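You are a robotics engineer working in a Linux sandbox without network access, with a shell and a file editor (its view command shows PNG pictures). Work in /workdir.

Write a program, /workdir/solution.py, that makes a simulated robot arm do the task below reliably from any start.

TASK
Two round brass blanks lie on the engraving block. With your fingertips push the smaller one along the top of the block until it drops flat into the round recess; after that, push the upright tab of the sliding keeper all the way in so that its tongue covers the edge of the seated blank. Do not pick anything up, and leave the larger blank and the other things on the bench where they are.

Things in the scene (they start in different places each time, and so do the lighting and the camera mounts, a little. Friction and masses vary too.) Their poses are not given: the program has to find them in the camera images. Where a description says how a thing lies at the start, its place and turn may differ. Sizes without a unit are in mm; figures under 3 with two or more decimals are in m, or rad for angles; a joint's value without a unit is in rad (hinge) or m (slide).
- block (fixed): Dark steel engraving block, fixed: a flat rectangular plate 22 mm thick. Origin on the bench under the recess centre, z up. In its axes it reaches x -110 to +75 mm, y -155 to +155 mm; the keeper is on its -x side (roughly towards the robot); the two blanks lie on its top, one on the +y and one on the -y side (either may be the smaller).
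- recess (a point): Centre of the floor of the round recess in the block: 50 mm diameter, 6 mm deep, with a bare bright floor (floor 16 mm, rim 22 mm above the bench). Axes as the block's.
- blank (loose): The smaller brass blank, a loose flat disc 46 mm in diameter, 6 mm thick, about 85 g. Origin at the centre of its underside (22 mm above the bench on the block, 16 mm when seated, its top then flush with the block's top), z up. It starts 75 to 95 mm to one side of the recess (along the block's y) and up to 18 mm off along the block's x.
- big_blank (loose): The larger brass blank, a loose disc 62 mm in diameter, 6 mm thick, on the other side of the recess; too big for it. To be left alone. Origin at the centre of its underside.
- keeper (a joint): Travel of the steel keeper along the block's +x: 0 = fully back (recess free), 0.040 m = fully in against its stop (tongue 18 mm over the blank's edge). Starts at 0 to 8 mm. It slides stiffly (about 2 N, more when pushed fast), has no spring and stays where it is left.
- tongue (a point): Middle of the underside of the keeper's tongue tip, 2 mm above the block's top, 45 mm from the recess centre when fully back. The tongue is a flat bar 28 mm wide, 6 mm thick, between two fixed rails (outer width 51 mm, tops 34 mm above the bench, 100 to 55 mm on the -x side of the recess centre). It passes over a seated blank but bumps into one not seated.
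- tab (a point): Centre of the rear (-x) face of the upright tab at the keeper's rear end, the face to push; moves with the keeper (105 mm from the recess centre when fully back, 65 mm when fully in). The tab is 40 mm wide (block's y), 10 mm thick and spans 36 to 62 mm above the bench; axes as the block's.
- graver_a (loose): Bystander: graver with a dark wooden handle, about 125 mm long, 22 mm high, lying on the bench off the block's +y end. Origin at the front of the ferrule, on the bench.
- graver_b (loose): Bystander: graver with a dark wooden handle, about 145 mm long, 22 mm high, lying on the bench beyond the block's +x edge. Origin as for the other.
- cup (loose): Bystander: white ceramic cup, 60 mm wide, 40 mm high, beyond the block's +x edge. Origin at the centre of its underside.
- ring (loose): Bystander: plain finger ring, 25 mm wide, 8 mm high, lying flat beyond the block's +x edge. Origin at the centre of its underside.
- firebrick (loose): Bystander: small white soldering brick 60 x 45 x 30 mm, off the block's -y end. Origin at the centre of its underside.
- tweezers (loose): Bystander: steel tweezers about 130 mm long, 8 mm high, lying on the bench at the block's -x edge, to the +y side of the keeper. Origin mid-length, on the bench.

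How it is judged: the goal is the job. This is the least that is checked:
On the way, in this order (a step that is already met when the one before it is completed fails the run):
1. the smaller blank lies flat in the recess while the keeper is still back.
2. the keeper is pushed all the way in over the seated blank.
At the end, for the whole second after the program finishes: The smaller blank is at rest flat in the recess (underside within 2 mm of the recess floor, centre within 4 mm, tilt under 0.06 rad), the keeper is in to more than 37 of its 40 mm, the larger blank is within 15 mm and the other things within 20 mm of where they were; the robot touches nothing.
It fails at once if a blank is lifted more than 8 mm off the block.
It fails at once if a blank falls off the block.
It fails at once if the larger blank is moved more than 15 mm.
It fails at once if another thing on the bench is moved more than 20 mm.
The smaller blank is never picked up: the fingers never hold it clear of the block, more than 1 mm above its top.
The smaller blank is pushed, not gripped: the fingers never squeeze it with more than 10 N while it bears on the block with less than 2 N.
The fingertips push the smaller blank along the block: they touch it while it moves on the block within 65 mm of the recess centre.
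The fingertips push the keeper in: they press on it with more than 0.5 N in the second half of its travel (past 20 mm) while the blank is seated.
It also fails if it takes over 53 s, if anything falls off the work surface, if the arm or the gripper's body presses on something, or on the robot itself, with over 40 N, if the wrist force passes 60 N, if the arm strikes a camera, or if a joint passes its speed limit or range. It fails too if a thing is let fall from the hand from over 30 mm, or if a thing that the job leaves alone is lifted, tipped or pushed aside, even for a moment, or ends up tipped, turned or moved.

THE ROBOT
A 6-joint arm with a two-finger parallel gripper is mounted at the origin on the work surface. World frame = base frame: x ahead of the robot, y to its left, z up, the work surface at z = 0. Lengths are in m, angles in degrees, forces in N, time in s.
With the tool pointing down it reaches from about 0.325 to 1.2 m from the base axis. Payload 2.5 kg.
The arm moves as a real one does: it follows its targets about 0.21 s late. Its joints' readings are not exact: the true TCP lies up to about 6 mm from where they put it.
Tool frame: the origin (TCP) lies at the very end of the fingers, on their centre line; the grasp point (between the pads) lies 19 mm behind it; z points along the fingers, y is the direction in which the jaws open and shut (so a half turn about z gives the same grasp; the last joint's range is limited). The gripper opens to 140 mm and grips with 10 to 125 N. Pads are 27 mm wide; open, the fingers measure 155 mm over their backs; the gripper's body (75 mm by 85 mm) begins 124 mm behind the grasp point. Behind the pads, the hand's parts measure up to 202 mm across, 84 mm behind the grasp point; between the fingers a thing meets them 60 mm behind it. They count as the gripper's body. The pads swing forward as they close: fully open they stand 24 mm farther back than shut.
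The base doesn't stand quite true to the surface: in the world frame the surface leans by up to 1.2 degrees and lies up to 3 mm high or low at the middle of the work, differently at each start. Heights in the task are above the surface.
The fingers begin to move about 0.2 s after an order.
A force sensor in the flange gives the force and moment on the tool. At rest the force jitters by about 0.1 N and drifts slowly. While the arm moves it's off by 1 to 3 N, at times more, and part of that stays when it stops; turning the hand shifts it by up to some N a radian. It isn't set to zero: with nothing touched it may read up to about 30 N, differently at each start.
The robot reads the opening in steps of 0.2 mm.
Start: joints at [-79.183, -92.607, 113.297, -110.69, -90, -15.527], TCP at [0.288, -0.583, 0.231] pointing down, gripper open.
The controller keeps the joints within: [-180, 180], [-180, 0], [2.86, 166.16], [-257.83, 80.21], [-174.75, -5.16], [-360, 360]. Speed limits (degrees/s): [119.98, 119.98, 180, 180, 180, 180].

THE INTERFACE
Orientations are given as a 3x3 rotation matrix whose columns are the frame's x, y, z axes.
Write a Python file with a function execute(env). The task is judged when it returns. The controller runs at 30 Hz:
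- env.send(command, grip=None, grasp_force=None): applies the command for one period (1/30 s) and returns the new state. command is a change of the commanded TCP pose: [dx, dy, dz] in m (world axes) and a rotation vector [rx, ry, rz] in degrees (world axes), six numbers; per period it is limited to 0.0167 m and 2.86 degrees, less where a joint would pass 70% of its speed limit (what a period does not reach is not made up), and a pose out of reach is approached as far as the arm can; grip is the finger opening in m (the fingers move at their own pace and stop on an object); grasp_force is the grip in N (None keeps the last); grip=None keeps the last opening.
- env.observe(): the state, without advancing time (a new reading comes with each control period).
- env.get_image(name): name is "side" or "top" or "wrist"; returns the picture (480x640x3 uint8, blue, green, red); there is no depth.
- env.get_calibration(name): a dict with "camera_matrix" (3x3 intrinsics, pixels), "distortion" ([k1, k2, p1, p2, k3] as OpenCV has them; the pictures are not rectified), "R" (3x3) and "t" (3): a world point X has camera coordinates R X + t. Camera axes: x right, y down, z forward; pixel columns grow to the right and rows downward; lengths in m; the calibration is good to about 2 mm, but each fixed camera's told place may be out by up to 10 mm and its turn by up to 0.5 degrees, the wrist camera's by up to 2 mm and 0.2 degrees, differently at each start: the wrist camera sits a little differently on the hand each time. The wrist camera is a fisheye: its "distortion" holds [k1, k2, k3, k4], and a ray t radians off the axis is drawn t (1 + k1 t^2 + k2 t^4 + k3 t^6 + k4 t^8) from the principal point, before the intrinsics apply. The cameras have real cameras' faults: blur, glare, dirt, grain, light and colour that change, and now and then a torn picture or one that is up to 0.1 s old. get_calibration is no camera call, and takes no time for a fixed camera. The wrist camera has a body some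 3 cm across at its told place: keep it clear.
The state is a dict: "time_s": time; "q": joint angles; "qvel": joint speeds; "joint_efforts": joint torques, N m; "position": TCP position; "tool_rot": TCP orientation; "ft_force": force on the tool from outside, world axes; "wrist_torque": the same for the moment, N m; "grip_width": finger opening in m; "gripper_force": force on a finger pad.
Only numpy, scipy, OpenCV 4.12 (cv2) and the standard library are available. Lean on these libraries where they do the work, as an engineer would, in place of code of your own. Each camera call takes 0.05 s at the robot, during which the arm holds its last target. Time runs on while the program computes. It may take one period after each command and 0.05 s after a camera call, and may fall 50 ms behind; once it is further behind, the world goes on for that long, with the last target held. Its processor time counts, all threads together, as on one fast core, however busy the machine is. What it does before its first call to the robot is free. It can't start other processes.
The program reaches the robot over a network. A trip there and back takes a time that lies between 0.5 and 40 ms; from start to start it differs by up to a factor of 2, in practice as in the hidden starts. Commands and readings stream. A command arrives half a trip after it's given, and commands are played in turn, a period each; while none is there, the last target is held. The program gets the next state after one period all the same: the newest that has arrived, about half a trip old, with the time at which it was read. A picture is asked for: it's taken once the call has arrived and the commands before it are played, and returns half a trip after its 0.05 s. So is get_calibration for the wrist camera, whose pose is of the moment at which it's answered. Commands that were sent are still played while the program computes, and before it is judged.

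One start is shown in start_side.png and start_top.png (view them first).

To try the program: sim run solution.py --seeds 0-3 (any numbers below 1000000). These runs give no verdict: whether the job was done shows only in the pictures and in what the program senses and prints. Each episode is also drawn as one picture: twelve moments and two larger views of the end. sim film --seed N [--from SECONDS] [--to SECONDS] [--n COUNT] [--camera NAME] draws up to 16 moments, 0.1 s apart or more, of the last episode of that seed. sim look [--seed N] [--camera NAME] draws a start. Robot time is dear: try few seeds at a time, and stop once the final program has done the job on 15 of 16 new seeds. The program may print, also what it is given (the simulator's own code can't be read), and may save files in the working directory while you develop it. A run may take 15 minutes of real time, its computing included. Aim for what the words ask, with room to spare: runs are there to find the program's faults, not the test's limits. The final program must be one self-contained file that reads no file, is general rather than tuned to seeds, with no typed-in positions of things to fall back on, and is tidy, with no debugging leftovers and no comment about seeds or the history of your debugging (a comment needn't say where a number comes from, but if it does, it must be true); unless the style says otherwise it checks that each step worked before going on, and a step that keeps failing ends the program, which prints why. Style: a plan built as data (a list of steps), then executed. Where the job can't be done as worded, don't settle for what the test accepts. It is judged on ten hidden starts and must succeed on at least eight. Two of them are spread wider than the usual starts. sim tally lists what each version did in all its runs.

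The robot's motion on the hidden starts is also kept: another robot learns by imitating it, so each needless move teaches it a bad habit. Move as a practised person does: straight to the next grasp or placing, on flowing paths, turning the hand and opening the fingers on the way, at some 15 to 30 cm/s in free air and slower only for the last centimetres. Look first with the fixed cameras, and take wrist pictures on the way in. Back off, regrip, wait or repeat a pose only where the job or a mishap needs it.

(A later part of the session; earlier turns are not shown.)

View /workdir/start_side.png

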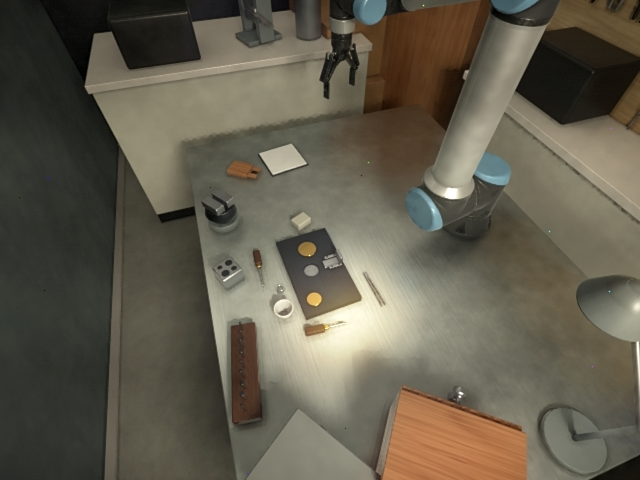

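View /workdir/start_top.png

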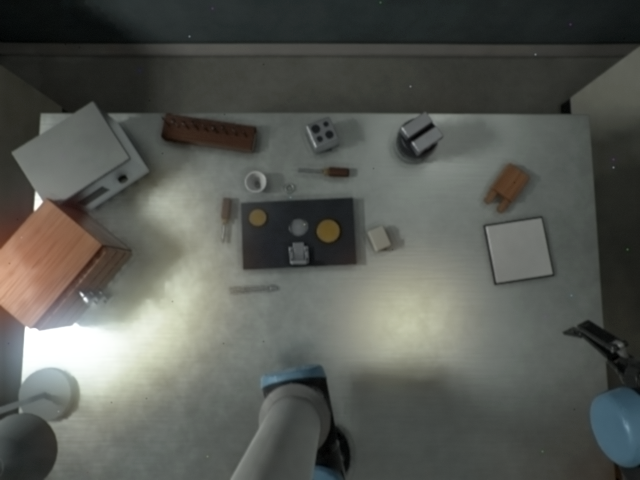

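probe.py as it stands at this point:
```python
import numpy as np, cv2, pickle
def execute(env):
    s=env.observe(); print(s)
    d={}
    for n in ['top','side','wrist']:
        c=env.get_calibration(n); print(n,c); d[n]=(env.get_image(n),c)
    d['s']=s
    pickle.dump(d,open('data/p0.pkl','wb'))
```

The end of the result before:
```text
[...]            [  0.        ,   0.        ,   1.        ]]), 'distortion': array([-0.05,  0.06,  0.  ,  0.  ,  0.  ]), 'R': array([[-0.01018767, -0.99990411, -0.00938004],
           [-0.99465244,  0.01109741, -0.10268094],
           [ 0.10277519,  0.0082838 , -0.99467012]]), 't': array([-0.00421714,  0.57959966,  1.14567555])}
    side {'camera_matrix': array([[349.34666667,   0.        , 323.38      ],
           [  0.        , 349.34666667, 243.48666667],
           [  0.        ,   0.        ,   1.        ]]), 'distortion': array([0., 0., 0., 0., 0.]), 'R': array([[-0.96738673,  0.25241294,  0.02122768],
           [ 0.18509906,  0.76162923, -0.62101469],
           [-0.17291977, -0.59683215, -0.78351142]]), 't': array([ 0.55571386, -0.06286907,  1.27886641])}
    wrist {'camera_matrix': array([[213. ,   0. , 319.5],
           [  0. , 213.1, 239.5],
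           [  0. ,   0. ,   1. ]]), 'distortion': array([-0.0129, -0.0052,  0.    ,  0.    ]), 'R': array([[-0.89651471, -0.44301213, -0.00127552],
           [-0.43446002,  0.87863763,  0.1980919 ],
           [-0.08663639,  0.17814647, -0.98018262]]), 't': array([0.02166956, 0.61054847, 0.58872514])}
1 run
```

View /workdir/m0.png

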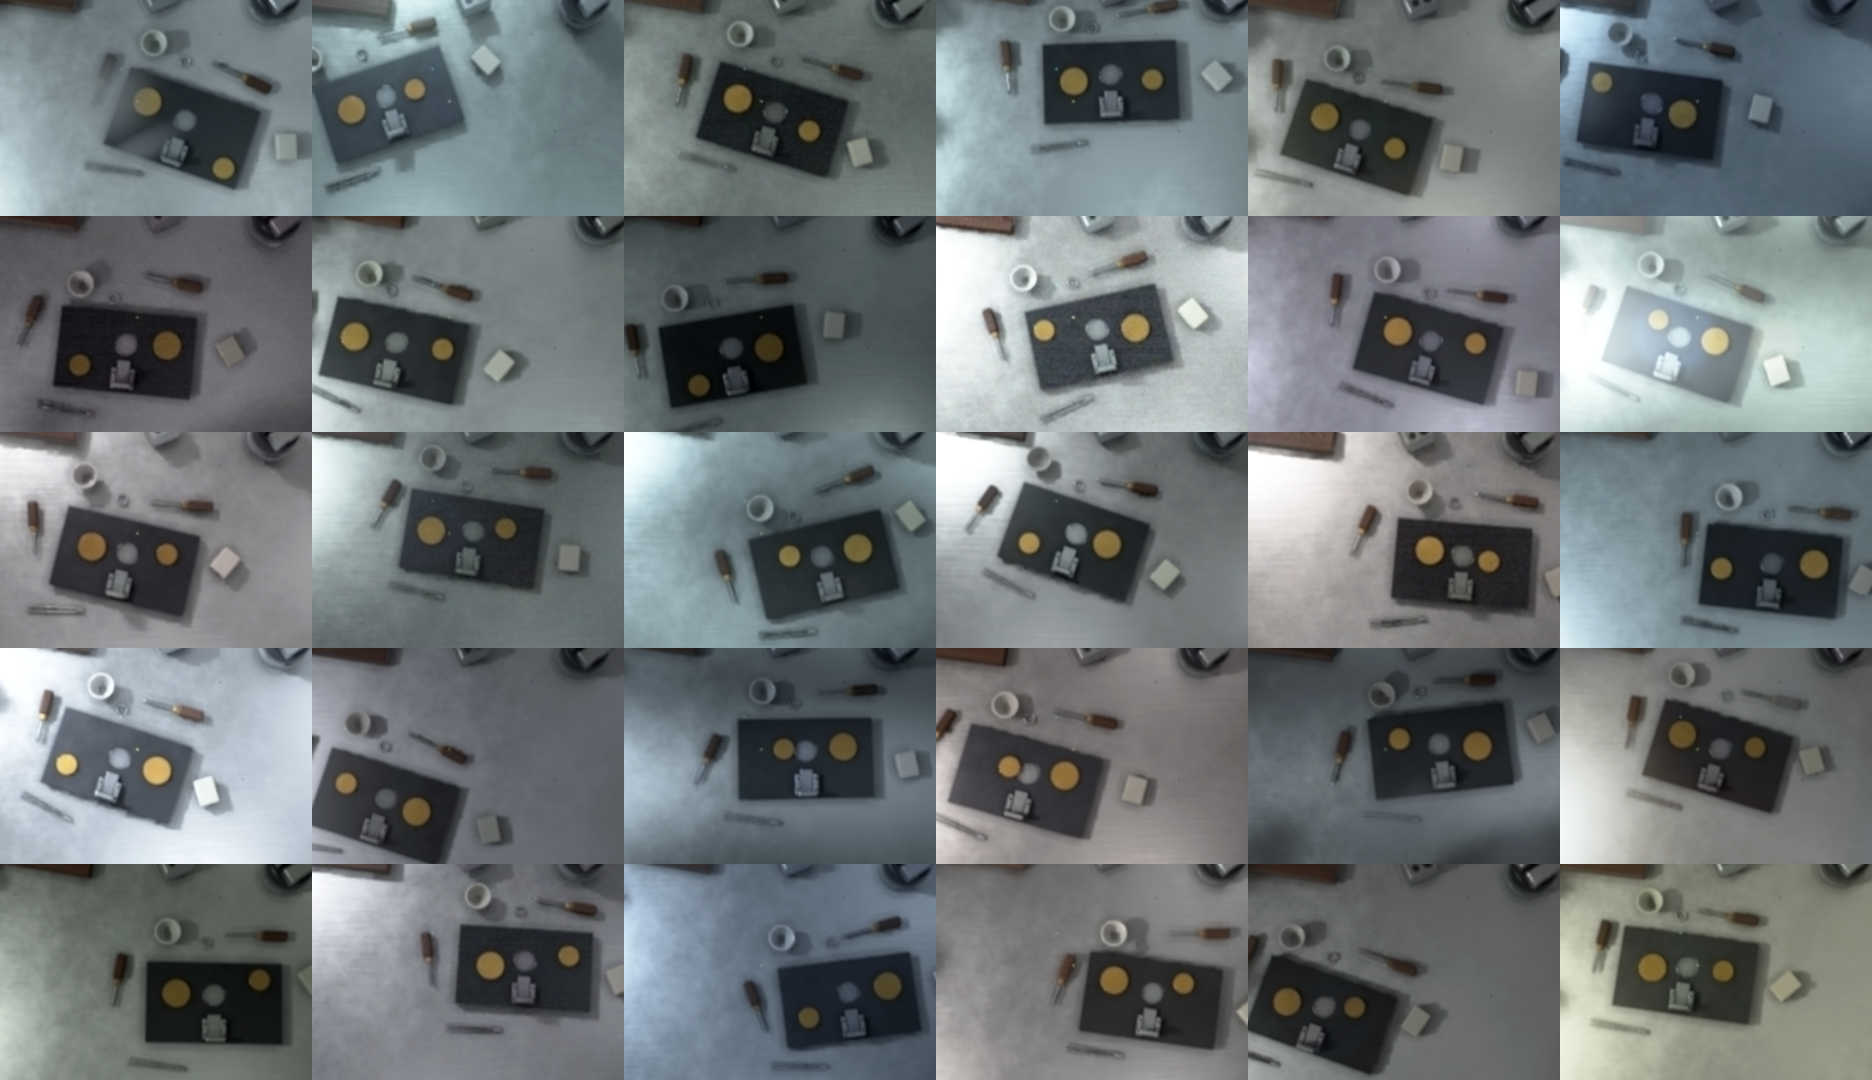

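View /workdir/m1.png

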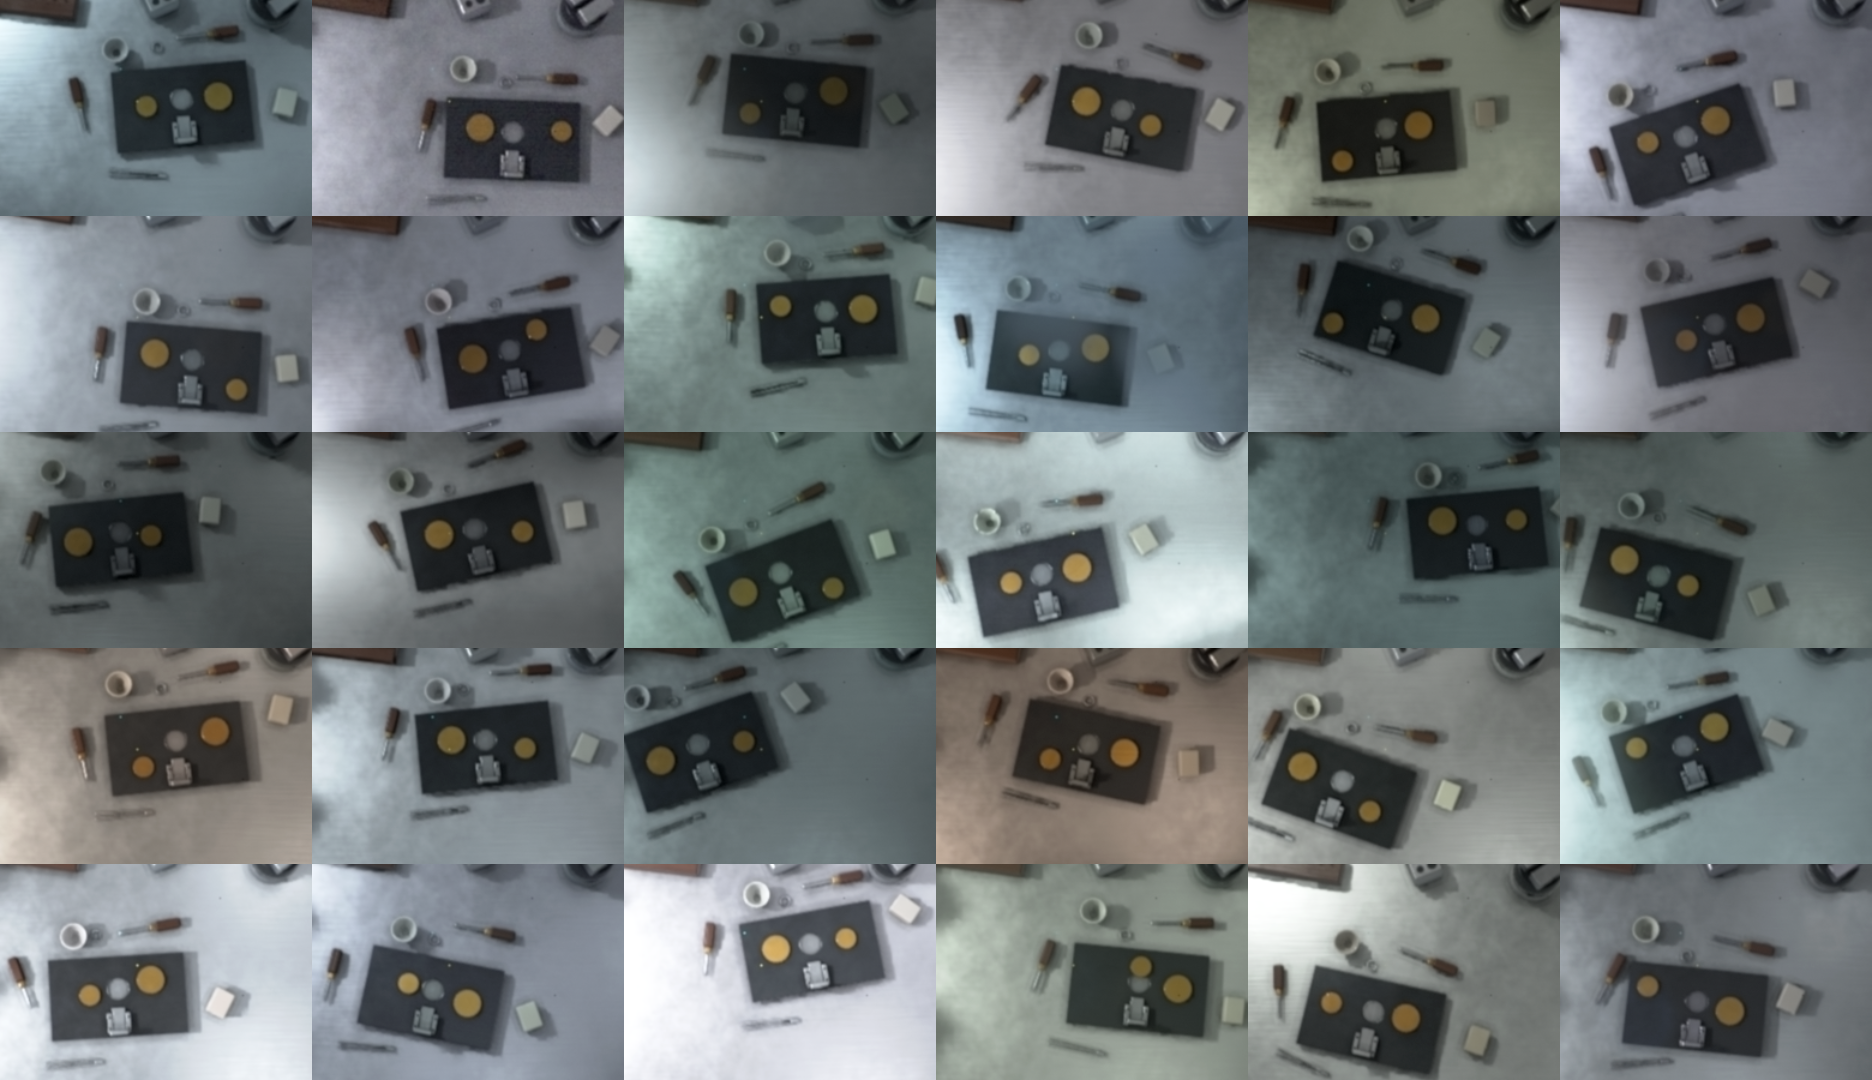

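```bash
cd /workdir; cat > vis0.py <<'E'
import numpy as np, cv2
BLOCK_X=(-0.110,0.075); BLOCK_Y=0.155; TOP=0.022
def rot2(a): return np.array([[np.cos(a),-np.sin(a)],[np.sin(a),np.cos(a)]])
def project(cal,P):
    P=np.asarray(P,float); c=P.reshape(-1,3)@cal['R'].T+cal['t']
    d=cal['distortion']; K=cal['camera_matrix']
    if len(d)==4:
        r=np.hypot(c[:,0],c[:,1])+1e-12; t=np.arctan2(r,c[:,2]); t2=t*t
        xy=c[:,:2]*(t*(1+t2*(d[0]+t2*(d[1]+t2*(d[2]+t2*d[3]))))/r)[:,None]
    else:
        xy=c[:,:2]/c[:,2:]; r2=(xy**2).sum(1)
        xy=xy*(1+r2*(d[0]+r2*(d[1]+r2*d[4])))[:,None]
    return (xy*K[[0,1],[0,1]]+K[:2,2]).reshape(P.shape[:-1]+(2,))
def sample(img,uv):
    return cv2.remap(img,uv.astype(np.float32),None,cv2.INTER_LINEAR,borderMode=cv2.BORDER_REPLICATE)
def grid(x0,x1,y0,y1,s):
    return np.stack(np.meshgrid(np.arange(x0,x1,s),np.arange(y0,y1,s),indexing='ij'),-1)
def pattern(p):
    x,y=p[...,0],p[...,1]
    dark=(x>BLOCK_X[0])&(x<BLOCK_X[1])&(abs(y)<BLOCK_Y)
    dark&=np.hypot(x,y)>0.025
    dark&=~((x>-0.1)&(x<-0.045)&(abs(y)<0.024))
    return (~dark).astype(np.float32)
def bandpass(a,s):
    return cv2.GaussianBlur(a,(0,0),0.7)-cv2.GaussianBlur(a,(0,0),s)
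def coarse(img,cal):
    s=0.004
    g=grid(0.25,1.0,-0.5,0.5,s)
    uv=project(cal,np.dstack([g,np.full(g.shape[:2],TOP)]))
    m=bandpass(np.log(sample(img,uv)[...,0].astype(np.float32)+10),3)
    m=np.tanh(m/0.12)
    tg=grid(-0.2,0.2,-0.2,0.2,s)
    best=(-1,)
    for a in np.radians(np.arange(-48,49,3)):
        r=cv2.matchTemplate(m,bandpass(pattern(tg@rot2(a)),3),cv2.TM_CCOEFF_NORMED)
        _,v,_,(j,i)=cv2.minMaxLoc(r)
        if v>best[0]: best=(v,g[i,j]-tg[0,0],a)
    return best
def blanks(img,cal,c,a):
    s=0.002
    g=grid(-0.13,0.095,-0.175,0.175,s)
    w=g@rot2(a).T+c
    r=sample(img,project(cal,np.dstack([w,np.full(w.shape[:2],TOP+0.006)]))).astype(np.float32)
    y=(r[...,2]+r[...,1])/2-r[...,0]
    tg=np.linalg.norm(grid(-0.038,0.039,-0.038,0.039,s),axis=-1)
    out=[]
    for rad in (0.031,0.023):
        t=np.clip((rad-tg)/0.004+0.5,0,1).astype(np.float32)
        sc=cv2.matchTemplate(y,t,cv2.TM_CCOEFF_NORMED)
        gg=g[19:19+sc.shape[0],19:19+sc.shape[1]]
        if out: sc[np.linalg.norm(gg-out[0][1],axis=-1)<0.05]=-1
        _,v,_,(j,i)=cv2.minMaxLoc(sc); out.append((v,gg[i,j]))
    return out
if __name__=='__main__':
    import pickle,time
    cal=pickle.load(open('data/p0.pkl','rb'))['top'][1]
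    for k in range(60):
        im=cv2.imread(f'looks/top_{k}.png'); t=time.process_time()
        v,c,a=coarse(im,cal); b=blanks(im,cal,c,a)
        print(k,'%.2f'%v,c.round(3),round(np.degrees(a)),[(round(q[0],2),(q[1]*1e3).round()) for q in b],round(time.process_time()-t,2))
E
python vis0.py
```

```text
0 0.55 [ 0.578 -0.076] -21 [(0.92, array([10., 91.])), (0.94, array([ -70., -117.]))] 0.09
1 0.47 [0.634 0.176] 18 [(0.93, array([-4., 81.])), (0.94, array([ -6., -69.]))] 0.02
2 0.64 [0.598 0.   ] -18 [(0.93, array([ 4., 89.])), (0.94, array([-18., -85.]))] 0.03
3 0.61 [ 0.686 -0.052] 0 [(0.93, array([-18.,  81.])), (0.93, array([-16., -95.]))] 0.02
4 0.61 [0.562 0.092] -18 [(0.93, array([ 2., 81.])), (0.94, array([-18., -91.]))] 0.02
5 0.56 [0.618 0.136] -9 [(0.94, array([-14., -75.])), (0.91, array([ 32., 115.]))] 0.02
6 0.63 [0.562 0.056] -6 [(0.94, array([  6., -91.])), (0.94, array([-56.,  99.]))] 0.02
7 0.58 [0.57  0.152] -12 [(0.93, array([-8., 93.])), (0.93, array([   2., -107.]))] 0.02
8 0.68 [0.554 0.1  ] 9 [(0.94, array([-14., -85.])), (0.94, array([-70.,  83.]))] 0.02
9 0.60 [ 0.594 -0.024] 12 [(0.93, array([-14., -83.])), (0.94, array([ 24., 119.]))] 0.02
10 0.61 [ 0.57  -0.072] -15 [(0.93, array([ 0., 79.])), (0.94, array([ 16., -97.]))] 0.02
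11 0.55 [0.578 0.072] -18 [(0.92, array([ 16., -83.])), (0.94, array([24., 57.]))] 0.02
12 0.62 [0.578 0.056] -15 [(0.93, array([-6., 79.])), (0.94, array([ 20., -89.]))] 0.02
13 0.60 [ 0.626 -0.024] -9 [(0.93, array([-12.,  95.])), (0.93, array([ 16., -69.]))] 0.03
14 0.59 [ 0.57  -0.104] 12 [(0.94, array([ -2., -83.])), (0.93, array([16., 71.]))] 0.02
15 0.60 [0.622 0.024] -21 [(0.93, array([  2., -73.])), (0.94, array([-58.,  91.]))] 0.02
16 0.57 [ 0.57  -0.144] -6 [(0.93, array([ 4., 77.])), (0.94, array([ -8., -57.]))] 0.02
17 0.62 [ 0.554 -0.136] -6 [(0.94, array([  6., -93.])), (0.93, array([-24., 111.]))] 0.02
18 0.57 [0.602 0.072] -18 [(0.94, array([  0., -89.])), (0.94, array([-48., 109.]))] 0.02
19 0.60 [0.514 0.172] -18 [(0.94, array([ -8., -73.])), (0.94, array([ 4., 97.]))] 0.02
20 0.66 [ 0.618 -0.068] 0 [(0.93, array([  8., -85.])), (0.93, array([ 4., 49.]))] 0.02
21 0.50 [0.57  0.136] -15 [(0.93, array([ 16., -85.])), (0.94, array([ 4., 41.]))] 0.02
22 0.56 [ 0.634 -0.092] 6 [(0.94, array([-16., -83.])), (0.93, array([20., 89.]))] 0.02
23 0.66 [ 0.626 -0.02 ] -18 [(0.93, array([ 2., 91.])), (0.94, array([ 24., -75.]))] 0.02
24 0.64 [ 0.554 -0.14 ] 0 [(0.93, array([ 4., 85.])), (0.94, array([  32., -103.]))] 0.02
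25 0.53 [ 0.63 -0.14] -3 [(0.93, array([-14.,  79.])), (0.93, array([ 16., -97.]))] 0.02
26 0.61 [ 0.558 -0.164] 6 [(0.93, array([  6., -89.])), (0.94, array([-44.,  95.]))] 0.02
27 0.62 [ 0.562 -0.148] -9 [(0.93, array([12., 91.])), (0.94, array([ 26., -63.]))] 0.02
28 0.53 [0.534 0.168] -21 [(0.93, array([-22.,  83.])), (0.94, array([ 18., -65.]))] 0.02
29 0.60 [0.622 0.056] -9 [(0.94, array([-16.,  75.])), (0.94, array([  0., -83.]))] 0.02
30 0.54 [ 0.626 -0.068] 6 [(0.94, array([ -4., -83.])), (0.93, array([-6., 81.]))] 0.02
31 0.58 [ 0.55  -0.112] -3 [(0.93, array([ 8., 75.])), (0.93, array([   8., -107.]))] 0.02
32 0.65 [ 0.642 -0.044] -6 [(0.93, array([ 12., -87.])), (0.93, array([-56.,  95.]))] 0.02
33 0.59 [ 0.602 -0.08 ] -12 [(0.94, array([ 2., 85.])), (0.94, array([-22., -67.]))] 0.02
34 0.57 [0.562 0.028] 3 [(0.93, array([  2., -71.])), (0.94, array([-68., 103.]))] 0.02
35 0.55 [0.542 0.06 ] 18 [(0.93, array([ 14., -77.])), (0.93, array([16., 81.]))] 0.02
36 0.64 [ 0.526 -0.092] -6 [(0.93, array([ 6., 85.])), (0.93, array([ -58., -103.]))] 0.02
37 0.64 [ 0.55  -0.104] 9 [(0.93, array([-8., 85.])), (0.94, array([ 32., -65.]))] 0.02
38 0.54 [ 0.634 -0.116] 3 [(0.93, array([  0., -83.])), (0.94, array([ 18., 103.]))] 0.02
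39 0.58 [0.55 0.06] -9 [(0.92, array([ 14., -79.])), (0.94, array([-24.,  69.]))] 0.02
40 0.59 [0.638 0.016] -18 [(0.93, array([  4., -77.])), (0.93, array([-68., 117.]))] 0.02
41 0.66 [ 0.606 -0.008] 12 [(0.93, array([ -4., -83.])), (0.94, array([-22.,  69.]))] 0.02
42 0.51 [0.626 0.072] 6 [(0.93, array([-12.,  95.])), (0.93, array([-16., -69.]))] 0.02
43 0.60 [ 0.63  -0.024] 12 [(0.94, array([ 6., 79.])), (0.93, array([ -28., -107.]))] 0.02
44 0.61 [ 0.53  -0.008] 21 [(0.93, array([-8., 87.])), (0.94, array([-72., -99.]))] 0.02
45 0.65 [0.53  0.104] 12 [(0.93, array([ -2., -81.])), (0.94, array([-4., 69.]))] 0.02
46 0.61 [ 0.638 -0.176] 6 [(0.93, array([20., 77.])), (0.94, array([  2., -89.]))] 0.02
47 0.55 [0.53 0.12] -15 [(0.93, array([14., 81.])), (0.94, array([ -6., -73.]))] 0.02
48 0.65 [ 0.642 -0.056] 6 [(0.94, array([ 10., -89.])), (0.94, array([-52.,  79.]))] 0.02
49 0.60 [ 0.642 -0.048] 6 [(0.93, array([ 8., 73.])), (0.94, array([-28., -89.]))] 0.02
50 0.55 [0.634 0.176] 18 [(0.94, array([-8., 89.])), (0.94, array([ -26., -103.]))] 0.02
51 0.55 [ 0.638 -0.004] -12 [(0.94, array([ -8., -83.])), (0.94, array([-54.,  77.]))] 0.02
52 0.59 [0.554 0.128] -21 [(0.94, array([-2., 95.])), (0.94, array([-44., -83.]))] 0.02
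53 0.64 [0.63 0.06] 18 [(0.93, array([ 20., -77.])), (0.93, array([ 30., 103.]))] 0.02
54 0.67 [0.57  0.076] 3 [(0.93, array([ 16., -75.])), (0.94, array([-10.,  63.]))] 0.02
55 0.60 [0.566 0.068] -12 [(0.93, array([-14., -81.])), (0.94, array([ 4., 57.]))] 0.02
56 0.60 [ 0.67 -0.08] 9 [(0.93, array([ 2., 79.])), (0.94, array([ -2., -81.]))] 0.02
57 0.64 [ 0.582 -0.116] -6 [(0.94, array([ -6., -87.])), (0.94, array([36., -1.]))] 0.02
58 0.58 [0.518 0.056] -15 [(0.94, array([  4., -71.])), (0.94, array([-4., 99.]))] 0.02
59 0.61 [0.542 0.036] -6 [(0.93, array([-16., -79.])), (0.94, array([ 24., 109.]))] 0.02
```

```bash
cd /workdir; cat vis0.py | sed '/^if __name__/,$d' > probe.py; cat >> probe.py <<'E'
import pickle,time
from scipy.spatial.transform import Rotation as Rot
def execute(env):
    s=env.observe(); D={'pics':[],'log':[],'touch':[]}
    cal=env.get_calibration('top'); im=env.get_image('top'); D['top']=(im,cal); D['side']=(env.get_image('side'),env.get_calibration('side'))
    v,c,a=coarse(im,cal); b=blanks(im,cal,c,a); D['prior']=(c,a,b)
    cur=np.r_[s['position'],np.arctan2(s['tool_rot'][1,0],s['tool_rot'][0,0])]
    def step(t,grip=None):
        nonlocal cur,s
        d=t-cur; s=env.send([*d[:3],0,0,np.degrees(d[3])],grip=grip); cur=t.copy(); D['log'].append((cur,s))
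    def move(t,T,grip=None,w=10):
        t=np.array(t,float); t[3]=cur[3]+(t[3]-cur[3]+np.pi)%(2*np.pi)-np.pi
        p=cur.copy(); n=int(T*30)
        for i in range(1,n+1): step(p+(t-p)*(1-np.cos(np.pi*i/n))/2,grip)
        for i in range(w): step(cur)
    def pic(): D['pics'].append((env.get_image('wrist'),env.get_calibration('wrist'),env.observe()))
    def touch():
        f0=np.mean([l[1]['ft_force'] for l in D['log'][-4:]],0); i0=len(D['log'])
        while s['ft_force'][2]-f0[2]<4 and cur[2]>0.008: step(cur-[0,0,0.008/30,0])
        p=s['position'].copy(); t=cur.copy(); t[2]=p[2]+0.002
        for i in range(12): step(t)
        D['touch'].append((p,i0,len(D['log']))); print(p)
    R=rot2(a); bl=b[1][1]; u=-bl/np.linalg.norm(bl); h=a+np.arctan2(u[1],u[0])
    p=c+R@(bl-u*0.048)
    move([*p,0.10,h],3.3,0.028); pic()
    move([*p,0.05,h],0.6); pic()
    move([*(c+R@(bl-u*0.048)),0.045,h],0.3); 
    sg=np.sign(bl[1])
    for q in ([0.04,sg*0.04],[-0.075,-sg*0.11],[-0.075,sg*0.075] if bl[0]>-0.01 else [0.04,sg*0.12]):
        move([*cur[:2],0.085,cur[3]],0.4,w=0); move([*(c+R@q),0.085,h],0.9,w=0); move([*(c+R@q),0.036,h],0.5); touch(); pic()
    pickle.dump(D,open('data/probe_%d.pkl'%(time.time()*10%1e7),'wb'))
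E
sim run probe.py --seeds 3,5; ls data
```

```text
seed 3: ran (21.71 s)
  peaks (forces smoothed over 0.04 s; joint_speed as a share of its limit): {'wrist_N': 23.7, 'joint_speed': 0.25}
  printed:
    [ 0.70417124 -0.06588456  0.02007426]
    [0.58148686 0.07790289 0.01819576]
    [ 0.7083087  -0.14576957  0.01975524]
seed 5: ran (20.89 s)
  peaks (forces smoothed over 0.04 s; joint_speed as a share of its limit): {'wrist_N': 36.26, 'joint_speed': 0.44}
  printed:
    [0.65177453 0.17325727 0.02207347]
    [0.51482169 0.04305059 0.01950208]
    [0.54364852 0.22581687 0.02286953]
seed 3 drawn, picture: /workdir/pics/film_3_3.png
seed 5 drawn, picture: /workdir/pics/film_3_5.png
2 run
p0.pkl
probe_2240085.pkl
probe_2240092.pkl
```

```bash
cd /workdir; python -c "
import pickle,glob,cv2,numpy as np
np.set_printoptions(precision=2,suppress=True,linewidth=150)
rows=[]
for f in sorted(glob.glob('data/probe_*')):
  D=pickle.load(open(f,'rb'));print(f,D['prior'])
  rows.append(np.hstack([D['pics'][i][0] for i in (0,1,2)]))
  p,i0,i1=D['touch'][0]
  for c,s in D['log'][max(i0,i1-26):i1]: print('%.3f'%s['time_s'],c[:3]*1e3,s['position']*1e3,s['ft_force'],s['grip_width'])
  for c,s in D['log'][0:112:4]: print('%.3f'%s['time_s'],c[:3]*1e3,s['position']*1e3,s['ft_force'],s['grip_width'])
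cv2.imwrite('m.png',np.vstack(rows))"
```

View /workdir/m.png

View /workdir/pics/film_3_5.png

```text
data/probe_2240085.pkl (array([ 0.66, -0.03]), np.float64(0.05235987755982989), [(0.932095468044281, array([-0.01,  0.09])), (0.9312562346458435, array([-0.01, -0.09]))])
9.467 [704.04 -65.85  21.6 ] [704.03 -65.85  23.39] [ 2.76 -1.59  0.45] 0.028024
9.500 [704.04 -65.85  21.33] [704.02 -65.85  23.12] [ 3.33 -1.9   0.92] 0.028024
9.533 [704.04 -65.85  21.07] [704.03 -65.85  22.86] [ 3.17 -1.44  1.02] 0.028024
9.567 [704.04 -65.85  20.8 ] [704.04 -65.85  22.6 ] [ 3.63 -1.75  0.88] 0.028024
9.600 [704.04 -65.85  20.53] [704.03 -65.86  22.33] [ 3.01 -1.6   0.76] 0.028024
9.633 [704.04 -65.85  20.27] [704.02 -65.86  22.06] [ 3.23 -1.34  0.57] 0.028024
9.667 [704.04 -65.85  20.  ] [704.03 -65.84  21.79] [ 3.5  -1.5   0.67] 0.028024
9.700 [704.04 -65.85  19.73] [704.03 -65.85  21.52] [ 2.84 -1.64  0.73] 0.028024
9.733 [704.04 -65.85  19.47] [704.03 -65.85  21.26] [ 3.53 -1.74  0.81] 0.028024
9.767 [704.04 -65.85  19.2 ] [704.03 -65.85  20.99] [ 3.65 -1.57  1.09] 0.028024
9.800 [704.04 -65.85  18.93] [704.02 -65.85  20.73] [ 3.42 -1.6   0.67] 0.028024
9.833 [704.04 -65.85  18.67] [704.03 -65.86  20.46] [ 3.33 -1.64  0.51] 0.028024
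9.867 [704.04 -65.85  18.4 ] [704.04 -65.86  20.2 ] [ 2.81 -1.24  3.05] 0.028024
9.900 [704.04 -65.85  18.13] [704.17 -65.88  20.07] [ 0.16 -0.59  9.52] 0.028024
9.933 [704.04 -65.85  22.07] [704.27 -65.91  19.97] [-2.7  -0.13 15.11] 0.028024
9.967 [704.04 -65.85  22.07] [704.38 -65.94  19.91] [-4.68  0.58 19.42] 0.028024
10.000 [704.04 -65.85  22.07] [704.43 -65.95  19.94] [-5.62  1.06 19.05] 0.028024
10.033 [704.04 -65.85  22.07] [704.28 -65.9   20.09] [-2.2   0.34  8.67] 0.028024
10.067 [704.04 -65.85  22.07] [704.1  -65.86  20.28] [ 2.71 -0.85  0.48] 0.028024
10.100 [704.04 -65.85  22.07] [704.05 -65.85  20.53] [ 3.85 -1.01  0.14] 0.028024
10.133 [704.04 -65.85  22.07] [704.05 -65.84  20.83] [ 3.04 -1.55  0.87] 0.028024
10.167 [704.04 -65.85  22.07] [704.05 -65.86  21.12] [ 3.69 -1.54  0.64] 0.028024
10.200 [704.04 -65.85  22.07] [704.05 -65.85  21.36] [ 3.23 -1.9   0.63] 0.028024
10.233 [704.04 -65.85  22.07] [704.08 -65.87  21.55] [ 3.3  -2.23  0.3 ] 0.028024
10.267 [704.04 -65.85  22.07] [704.08 -65.87  21.7 ] [ 3.31 -2.24  0.25] 0.028024
10.300 [704.04 -65.85  22.07] [704.06 -65.86  21.79] [ 3.24 -2.23  0.33] 0.028024
0.167 [ 288.55 -582.4   231.18] [ 288.45 -582.51  231.22] [5.74 0.2  1.01] 0.14012
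0.300 [ 290.72 -579.93  230.39] [ 288.55 -582.41  231.19] [5.72 0.28 0.94] 0.14012
0.433 [ 295.75 -574.18  228.56] [ 289.67 -581.15  230.79] [ 5.27 -0.09 -0.01] 0.124
0.567 [ 303.56 -565.26  225.71] [ 293.03 -577.32  229.55] [ 5.3  -0.47  0.91] 0.09052
0.700 [ 314.02 -553.31  221.9 ] [ 299.03 -570.53  227.39] [ 5.86 -0.49  0.62] 0.057288000000000006
0.833 [ 326.97 -538.53  217.18] [ 307.73 -560.68  224.23] [ 4.98  0.61 -0.09] 0.02852
0.967 [ 342.19 -521.14  211.63] [ 319.03 -547.9   220.15] [ 4.83 -0.03  0.03] 0.028024
1.100 [ 359.45 -501.44  205.34] [ 332.73 -532.4   215.19] [5.46 0.07 0.4 ] 0.028024
1.233 [ 378.46 -479.73  198.41] [ 348.64 -514.37  209.41] [4.69 0.67 1.23] 0.028024
1.367 [ 398.92 -456.37  190.95] [ 366.47 -494.17  202.94] [ 4.3  -0.45  2.06] 0.028024
1.500 [ 420.5  -431.72  183.09] [ 385.97 -472.16  195.95] [ 3.53 -0.39 -0.23] 0.028024
1.633 [ 442.85 -406.2   174.94] [ 406.74 -448.5   188.32] [ 3.89 -0.42  0.78] 0.028024
1.767 [ 465.62 -380.21  166.65] [ 428.51 -423.75  180.39] [ 4.76 -0.65  1.34] 0.028024
1.900 [ 488.42 -354.17  158.33] [ 450.9  -398.23  172.22] [ 3.94 -0.93 -0.84] 0.028024
2.033 [ 510.91 -328.49  150.14] [ 473.58 -372.4   163.99] [2.84 0.15 0.58] 0.028024
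2.167 [ 532.72 -303.59  142.19] [ 496.16 -346.6   155.75] [ 2.53 -0.02  0.26] 0.028024
2.300 [ 553.49 -279.87  134.62] [ 518.27 -321.31  147.67] [ 4.63 -0.72  0.11] 0.028024
2.433 [ 572.89 -257.71  127.55] [ 539.59 -296.88  139.92] [ 3.81 -0.96  1.67] 0.028024
2.567 [ 590.61 -237.48  121.09] [ 559.75 -273.74  132.57] [ 2.32 -0.99  0.19] 0.028024
2.700 [ 606.37 -219.48  115.35] [ 578.45 -252.23  125.72] [ 3.84 -0.5  -1.27] 0.028024
2.833 [ 619.91 -204.02  110.41] [ 595.39 -232.73  119.52] [ 3.61 -0.75  1.12] 0.028024
2.967 [ 631.01 -191.35  106.37] [ 610.29 -215.55  114.05] [ 3.89 -1.66 -0.85] 0.028024
3.100 [ 639.5  -181.65  103.28] [ 622.92 -200.97  109.42] [ 2.32 -1.92  0.46] 0.028024
3.233 [ 645.23 -175.11  101.19] [ 633.07 -189.22  105.67] [ 3.14 -1.7   0.06] 0.028024
3.367 [ 648.13 -171.8   100.13] [ 640.59 -180.51  102.89] [ 3.2  -1.55 -0.85] 0.028024
3.500 [ 648.49 -171.39  100.  ] [ 645.36 -174.99  101.12] [ 3.75 -2.07 -0.01] 0.028024
3.633 [ 648.49 -171.39  100.  ] [ 647.5  -172.49  100.32] [ 3.22 -1.95 -0.87] 0.028024
3.767 [ 648.49 -171.39  100.  ] [ 648.2  -171.69  100.09] [ 3.28 -1.27 -0.05] 0.028024
data/probe_2240092.pkl (array([0.61, 0.14]), np.float64(-0.15707963267948966), [(0.9326049089431763, array([-0.02, -0.08])), (0.9252997040748596, array([0.03, 0.12]))])
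9.208 [651.76 173.25  23.73] [651.76 173.25  25.53] [  5.82 -14.56  -2.  ] 0.028024
9.242 [651.76 173.25  23.47] [651.76 173.25  25.26] [  5.6  -14.71  -1.52] 0.028024
9.275 [651.76 173.25  23.2 ] [651.76 173.26  25.  ] [  5.68 -14.88  -1.63] 0.028024
9.308 [651.76 173.25  22.93] [651.76 173.25  24.72] [  5.33 -14.79  -1.5 ] 0.028024
9.342 [651.76 173.25  22.67] [651.75 173.25  24.45] [  5.58 -14.93  -1.64] 0.028024
9.375 [651.76 173.25  22.4 ] [651.76 173.25  24.19] [  5.55 -14.99  -1.91] 0.028024
9.408 [651.76 173.25  22.13] [651.75 173.25  23.91] [  5.44 -15.12  -2.24] 0.028024
9.442 [651.76 173.25  21.87] [651.75 173.26  23.65] [  5.29 -14.84  -1.9 ] 0.028024
9.475 [651.76 173.25  21.6 ] [651.76 173.25  23.39] [  5.08 -15.16  -2.12] 0.028024
9.508 [651.76 173.25  21.33] [651.76 173.26  23.13] [  5.2  -15.4   -2.16] 0.028024
9.542 [651.76 173.25  21.07] [651.76 173.24  22.85] [  5.28 -15.52  -2.29] 0.028024
9.575 [651.76 173.25  20.8 ] [651.76 173.25  22.6 ] [  5.25 -15.14  -2.32] 0.028024
9.608 [651.76 173.25  20.53] [651.75 173.26  22.32] [  5.3  -14.87  -1.56] 0.028024
9.642 [651.76 173.25  20.27] [651.77 173.26  22.07] [  3.08 -15.54   6.23] 0.028024
9.675 [651.76 173.25  24.07] [651.91 173.24  22.  ] [ -1.63 -15.98  13.89] 0.028024
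9.708 [651.76 173.25  24.07] [651.99 173.22  21.95] [ -4.99 -16.61  20.87] 0.028024
9.742 [651.76 173.25  24.07] [652.03 173.21  22.  ] [ -5.08 -16.79  19.14] 0.028024
9.775 [651.76 173.25  24.07] [651.91 173.23  22.14] [  0.84 -15.43   4.79] 0.028024
9.808 [651.76 173.25  24.07] [651.79 173.25  22.31] [  5.28 -14.13  -2.28] 0.028024
9.842 [651.76 173.25  24.07] [651.77 173.26  22.57] [  5.19 -14.58  -2.51] 0.028024
9.875 [651.76 173.25  24.07] [651.77 173.26  22.88] [  5.29 -14.62  -2.38] 0.028024
9.908 [651.76 173.25  24.07] [651.78 173.26  23.16] [  5.58 -14.7   -2.55] 0.028024
9.942 [651.76 173.25  24.07] [651.78 173.25  23.38] [  5.62 -15.04  -2.9 ] 0.028024
9.975 [651.76 173.25  24.07] [651.8  173.25  23.57] [  5.71 -14.71  -2.95] 0.028024
10.008 [651.76 173.25  24.07] [651.82 173.26  23.7 ] [  5.79 -15.17  -3.15] 0.028024
10.042 [651.76 173.25  24.07] [651.79 173.25  23.79] [  5.63 -14.97  -2.9 ] 0.028024
0.175 [ 288.55 -582.29  231.18] [ 288.45 -582.51  231.22] [  2.6  -14.42  -2.87] 0.14012
0.308 [ 290.88 -577.02  230.39] [ 288.56 -582.31  231.2 ] [  2.22 -14.81  -2.76] 0.14012
0.442 [ 296.29 -564.79  228.56] [ 289.75 -579.59  230.79] [  2.7  -14.51  -2.07] 0.124
0.575 [ 304.69 -545.82  225.71] [ 293.39 -571.45  229.55] [  2.08 -15.69  -2.95] 0.09052
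0.708 [ 315.94 -520.39  221.9 ] [ 299.91 -556.91  227.37] [  2.92 -15.43  -2.69] 0.057288000000000006
0.842 [ 329.86 -488.93  217.18] [ 309.39 -535.95  224.32] [  2.66 -15.13  -3.43] 0.02852
0.975 [ 346.23 -451.94  211.63] [ 321.68 -508.71  220.3 ] [  2.68 -13.25  -2.17] 0.028024
1.108 [ 364.78 -410.01  205.34] [ 336.63 -475.63  215.38] [  1.2  -15.92  -1.42] 0.028024
1.242 [ 385.22 -363.82  198.41] [ 353.99 -437.27  209.69] [  1.57 -15.04  -2.76] 0.028024
1.375 [ 407.22 -314.11  190.96] [ 373.45 -394.21  203.22] [  4.15 -15.84  -2.7 ] 0.028024
1.508 [ 430.42 -261.68  183.09] [ 394.68 -347.19  196.1 ] [  3.29 -15.32  -1.9 ] 0.028024
1.642 [ 454.45 -207.38  174.95] [ 417.31 -296.98  188.47] [  3.8  -13.84  -3.23] 0.028024
1.775 [ 478.93 -152.07  166.65] [ 440.92 -244.41  180.49] [  2.79 -15.2   -2.33] 0.028024
1.908 [503.45 -96.66 158.34] [ 465.09 -190.32  172.25] [  4.68 -14.69  -2.49] 0.028024
2.042 [527.63 -42.02 150.14] [ 489.45 -135.54  164.09] [  5.18 -15.12  -1.57] 0.028024
2.175 [551.07  10.96 142.19] [513.63 -80.93 155.99] [  5.15 -14.56  -2.51] 0.028024
2.308 [573.4   61.42 134.62] [537.27 -27.27 148.08] [  3.87 -16.27  -2.82] 0.028024
2.442 [594.26 108.57 127.55] [560.01  24.59 140.45] [  4.28 -15.71  -2.86] 0.028024
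2.575 [613.32 151.63 121.09] [581.5   73.84 133.18] [  5.82 -15.74  -2.34] 0.028024
2.708 [630.26 189.91 115.35] [601.41 119.65 126.36] [  5.07 -14.4   -2.6 ] 0.028024
2.842 [644.81 222.81 110.42] [619.41 161.27 120.1 ] [  5.13 -15.08  -2.8 ] 0.028024
2.975 [656.75 249.78 106.37] [635.22 197.96 114.52] [  6.36 -15.46  -2.52] 0.028024
3.108 [665.88 270.4  103.28] [648.61 229.09 109.77] [  4.76 -14.9   -2.35] 0.028024
3.242 [672.04 284.34 101.19] [659.34 254.16 105.9 ] [  5.26 -14.98  -1.82] 0.028024
3.375 [675.15 291.36 100.13] [667.29 272.74 103.11] [  5.24 -14.53  -2.96] 0.028024
3.508 [675.54 292.24 100.  ] [672.28 284.53 101.18] [  5.39 -14.04  -3.51] 0.028024
3.642 [675.54 292.24 100.  ] [674.52 289.85 100.34] [  4.97 -14.94  -3.21] 0.028024
3.775 [675.54 292.24 100.  ] [675.24 291.56 100.08] [  5.03 -15.79  -3.19] 0.028024
```

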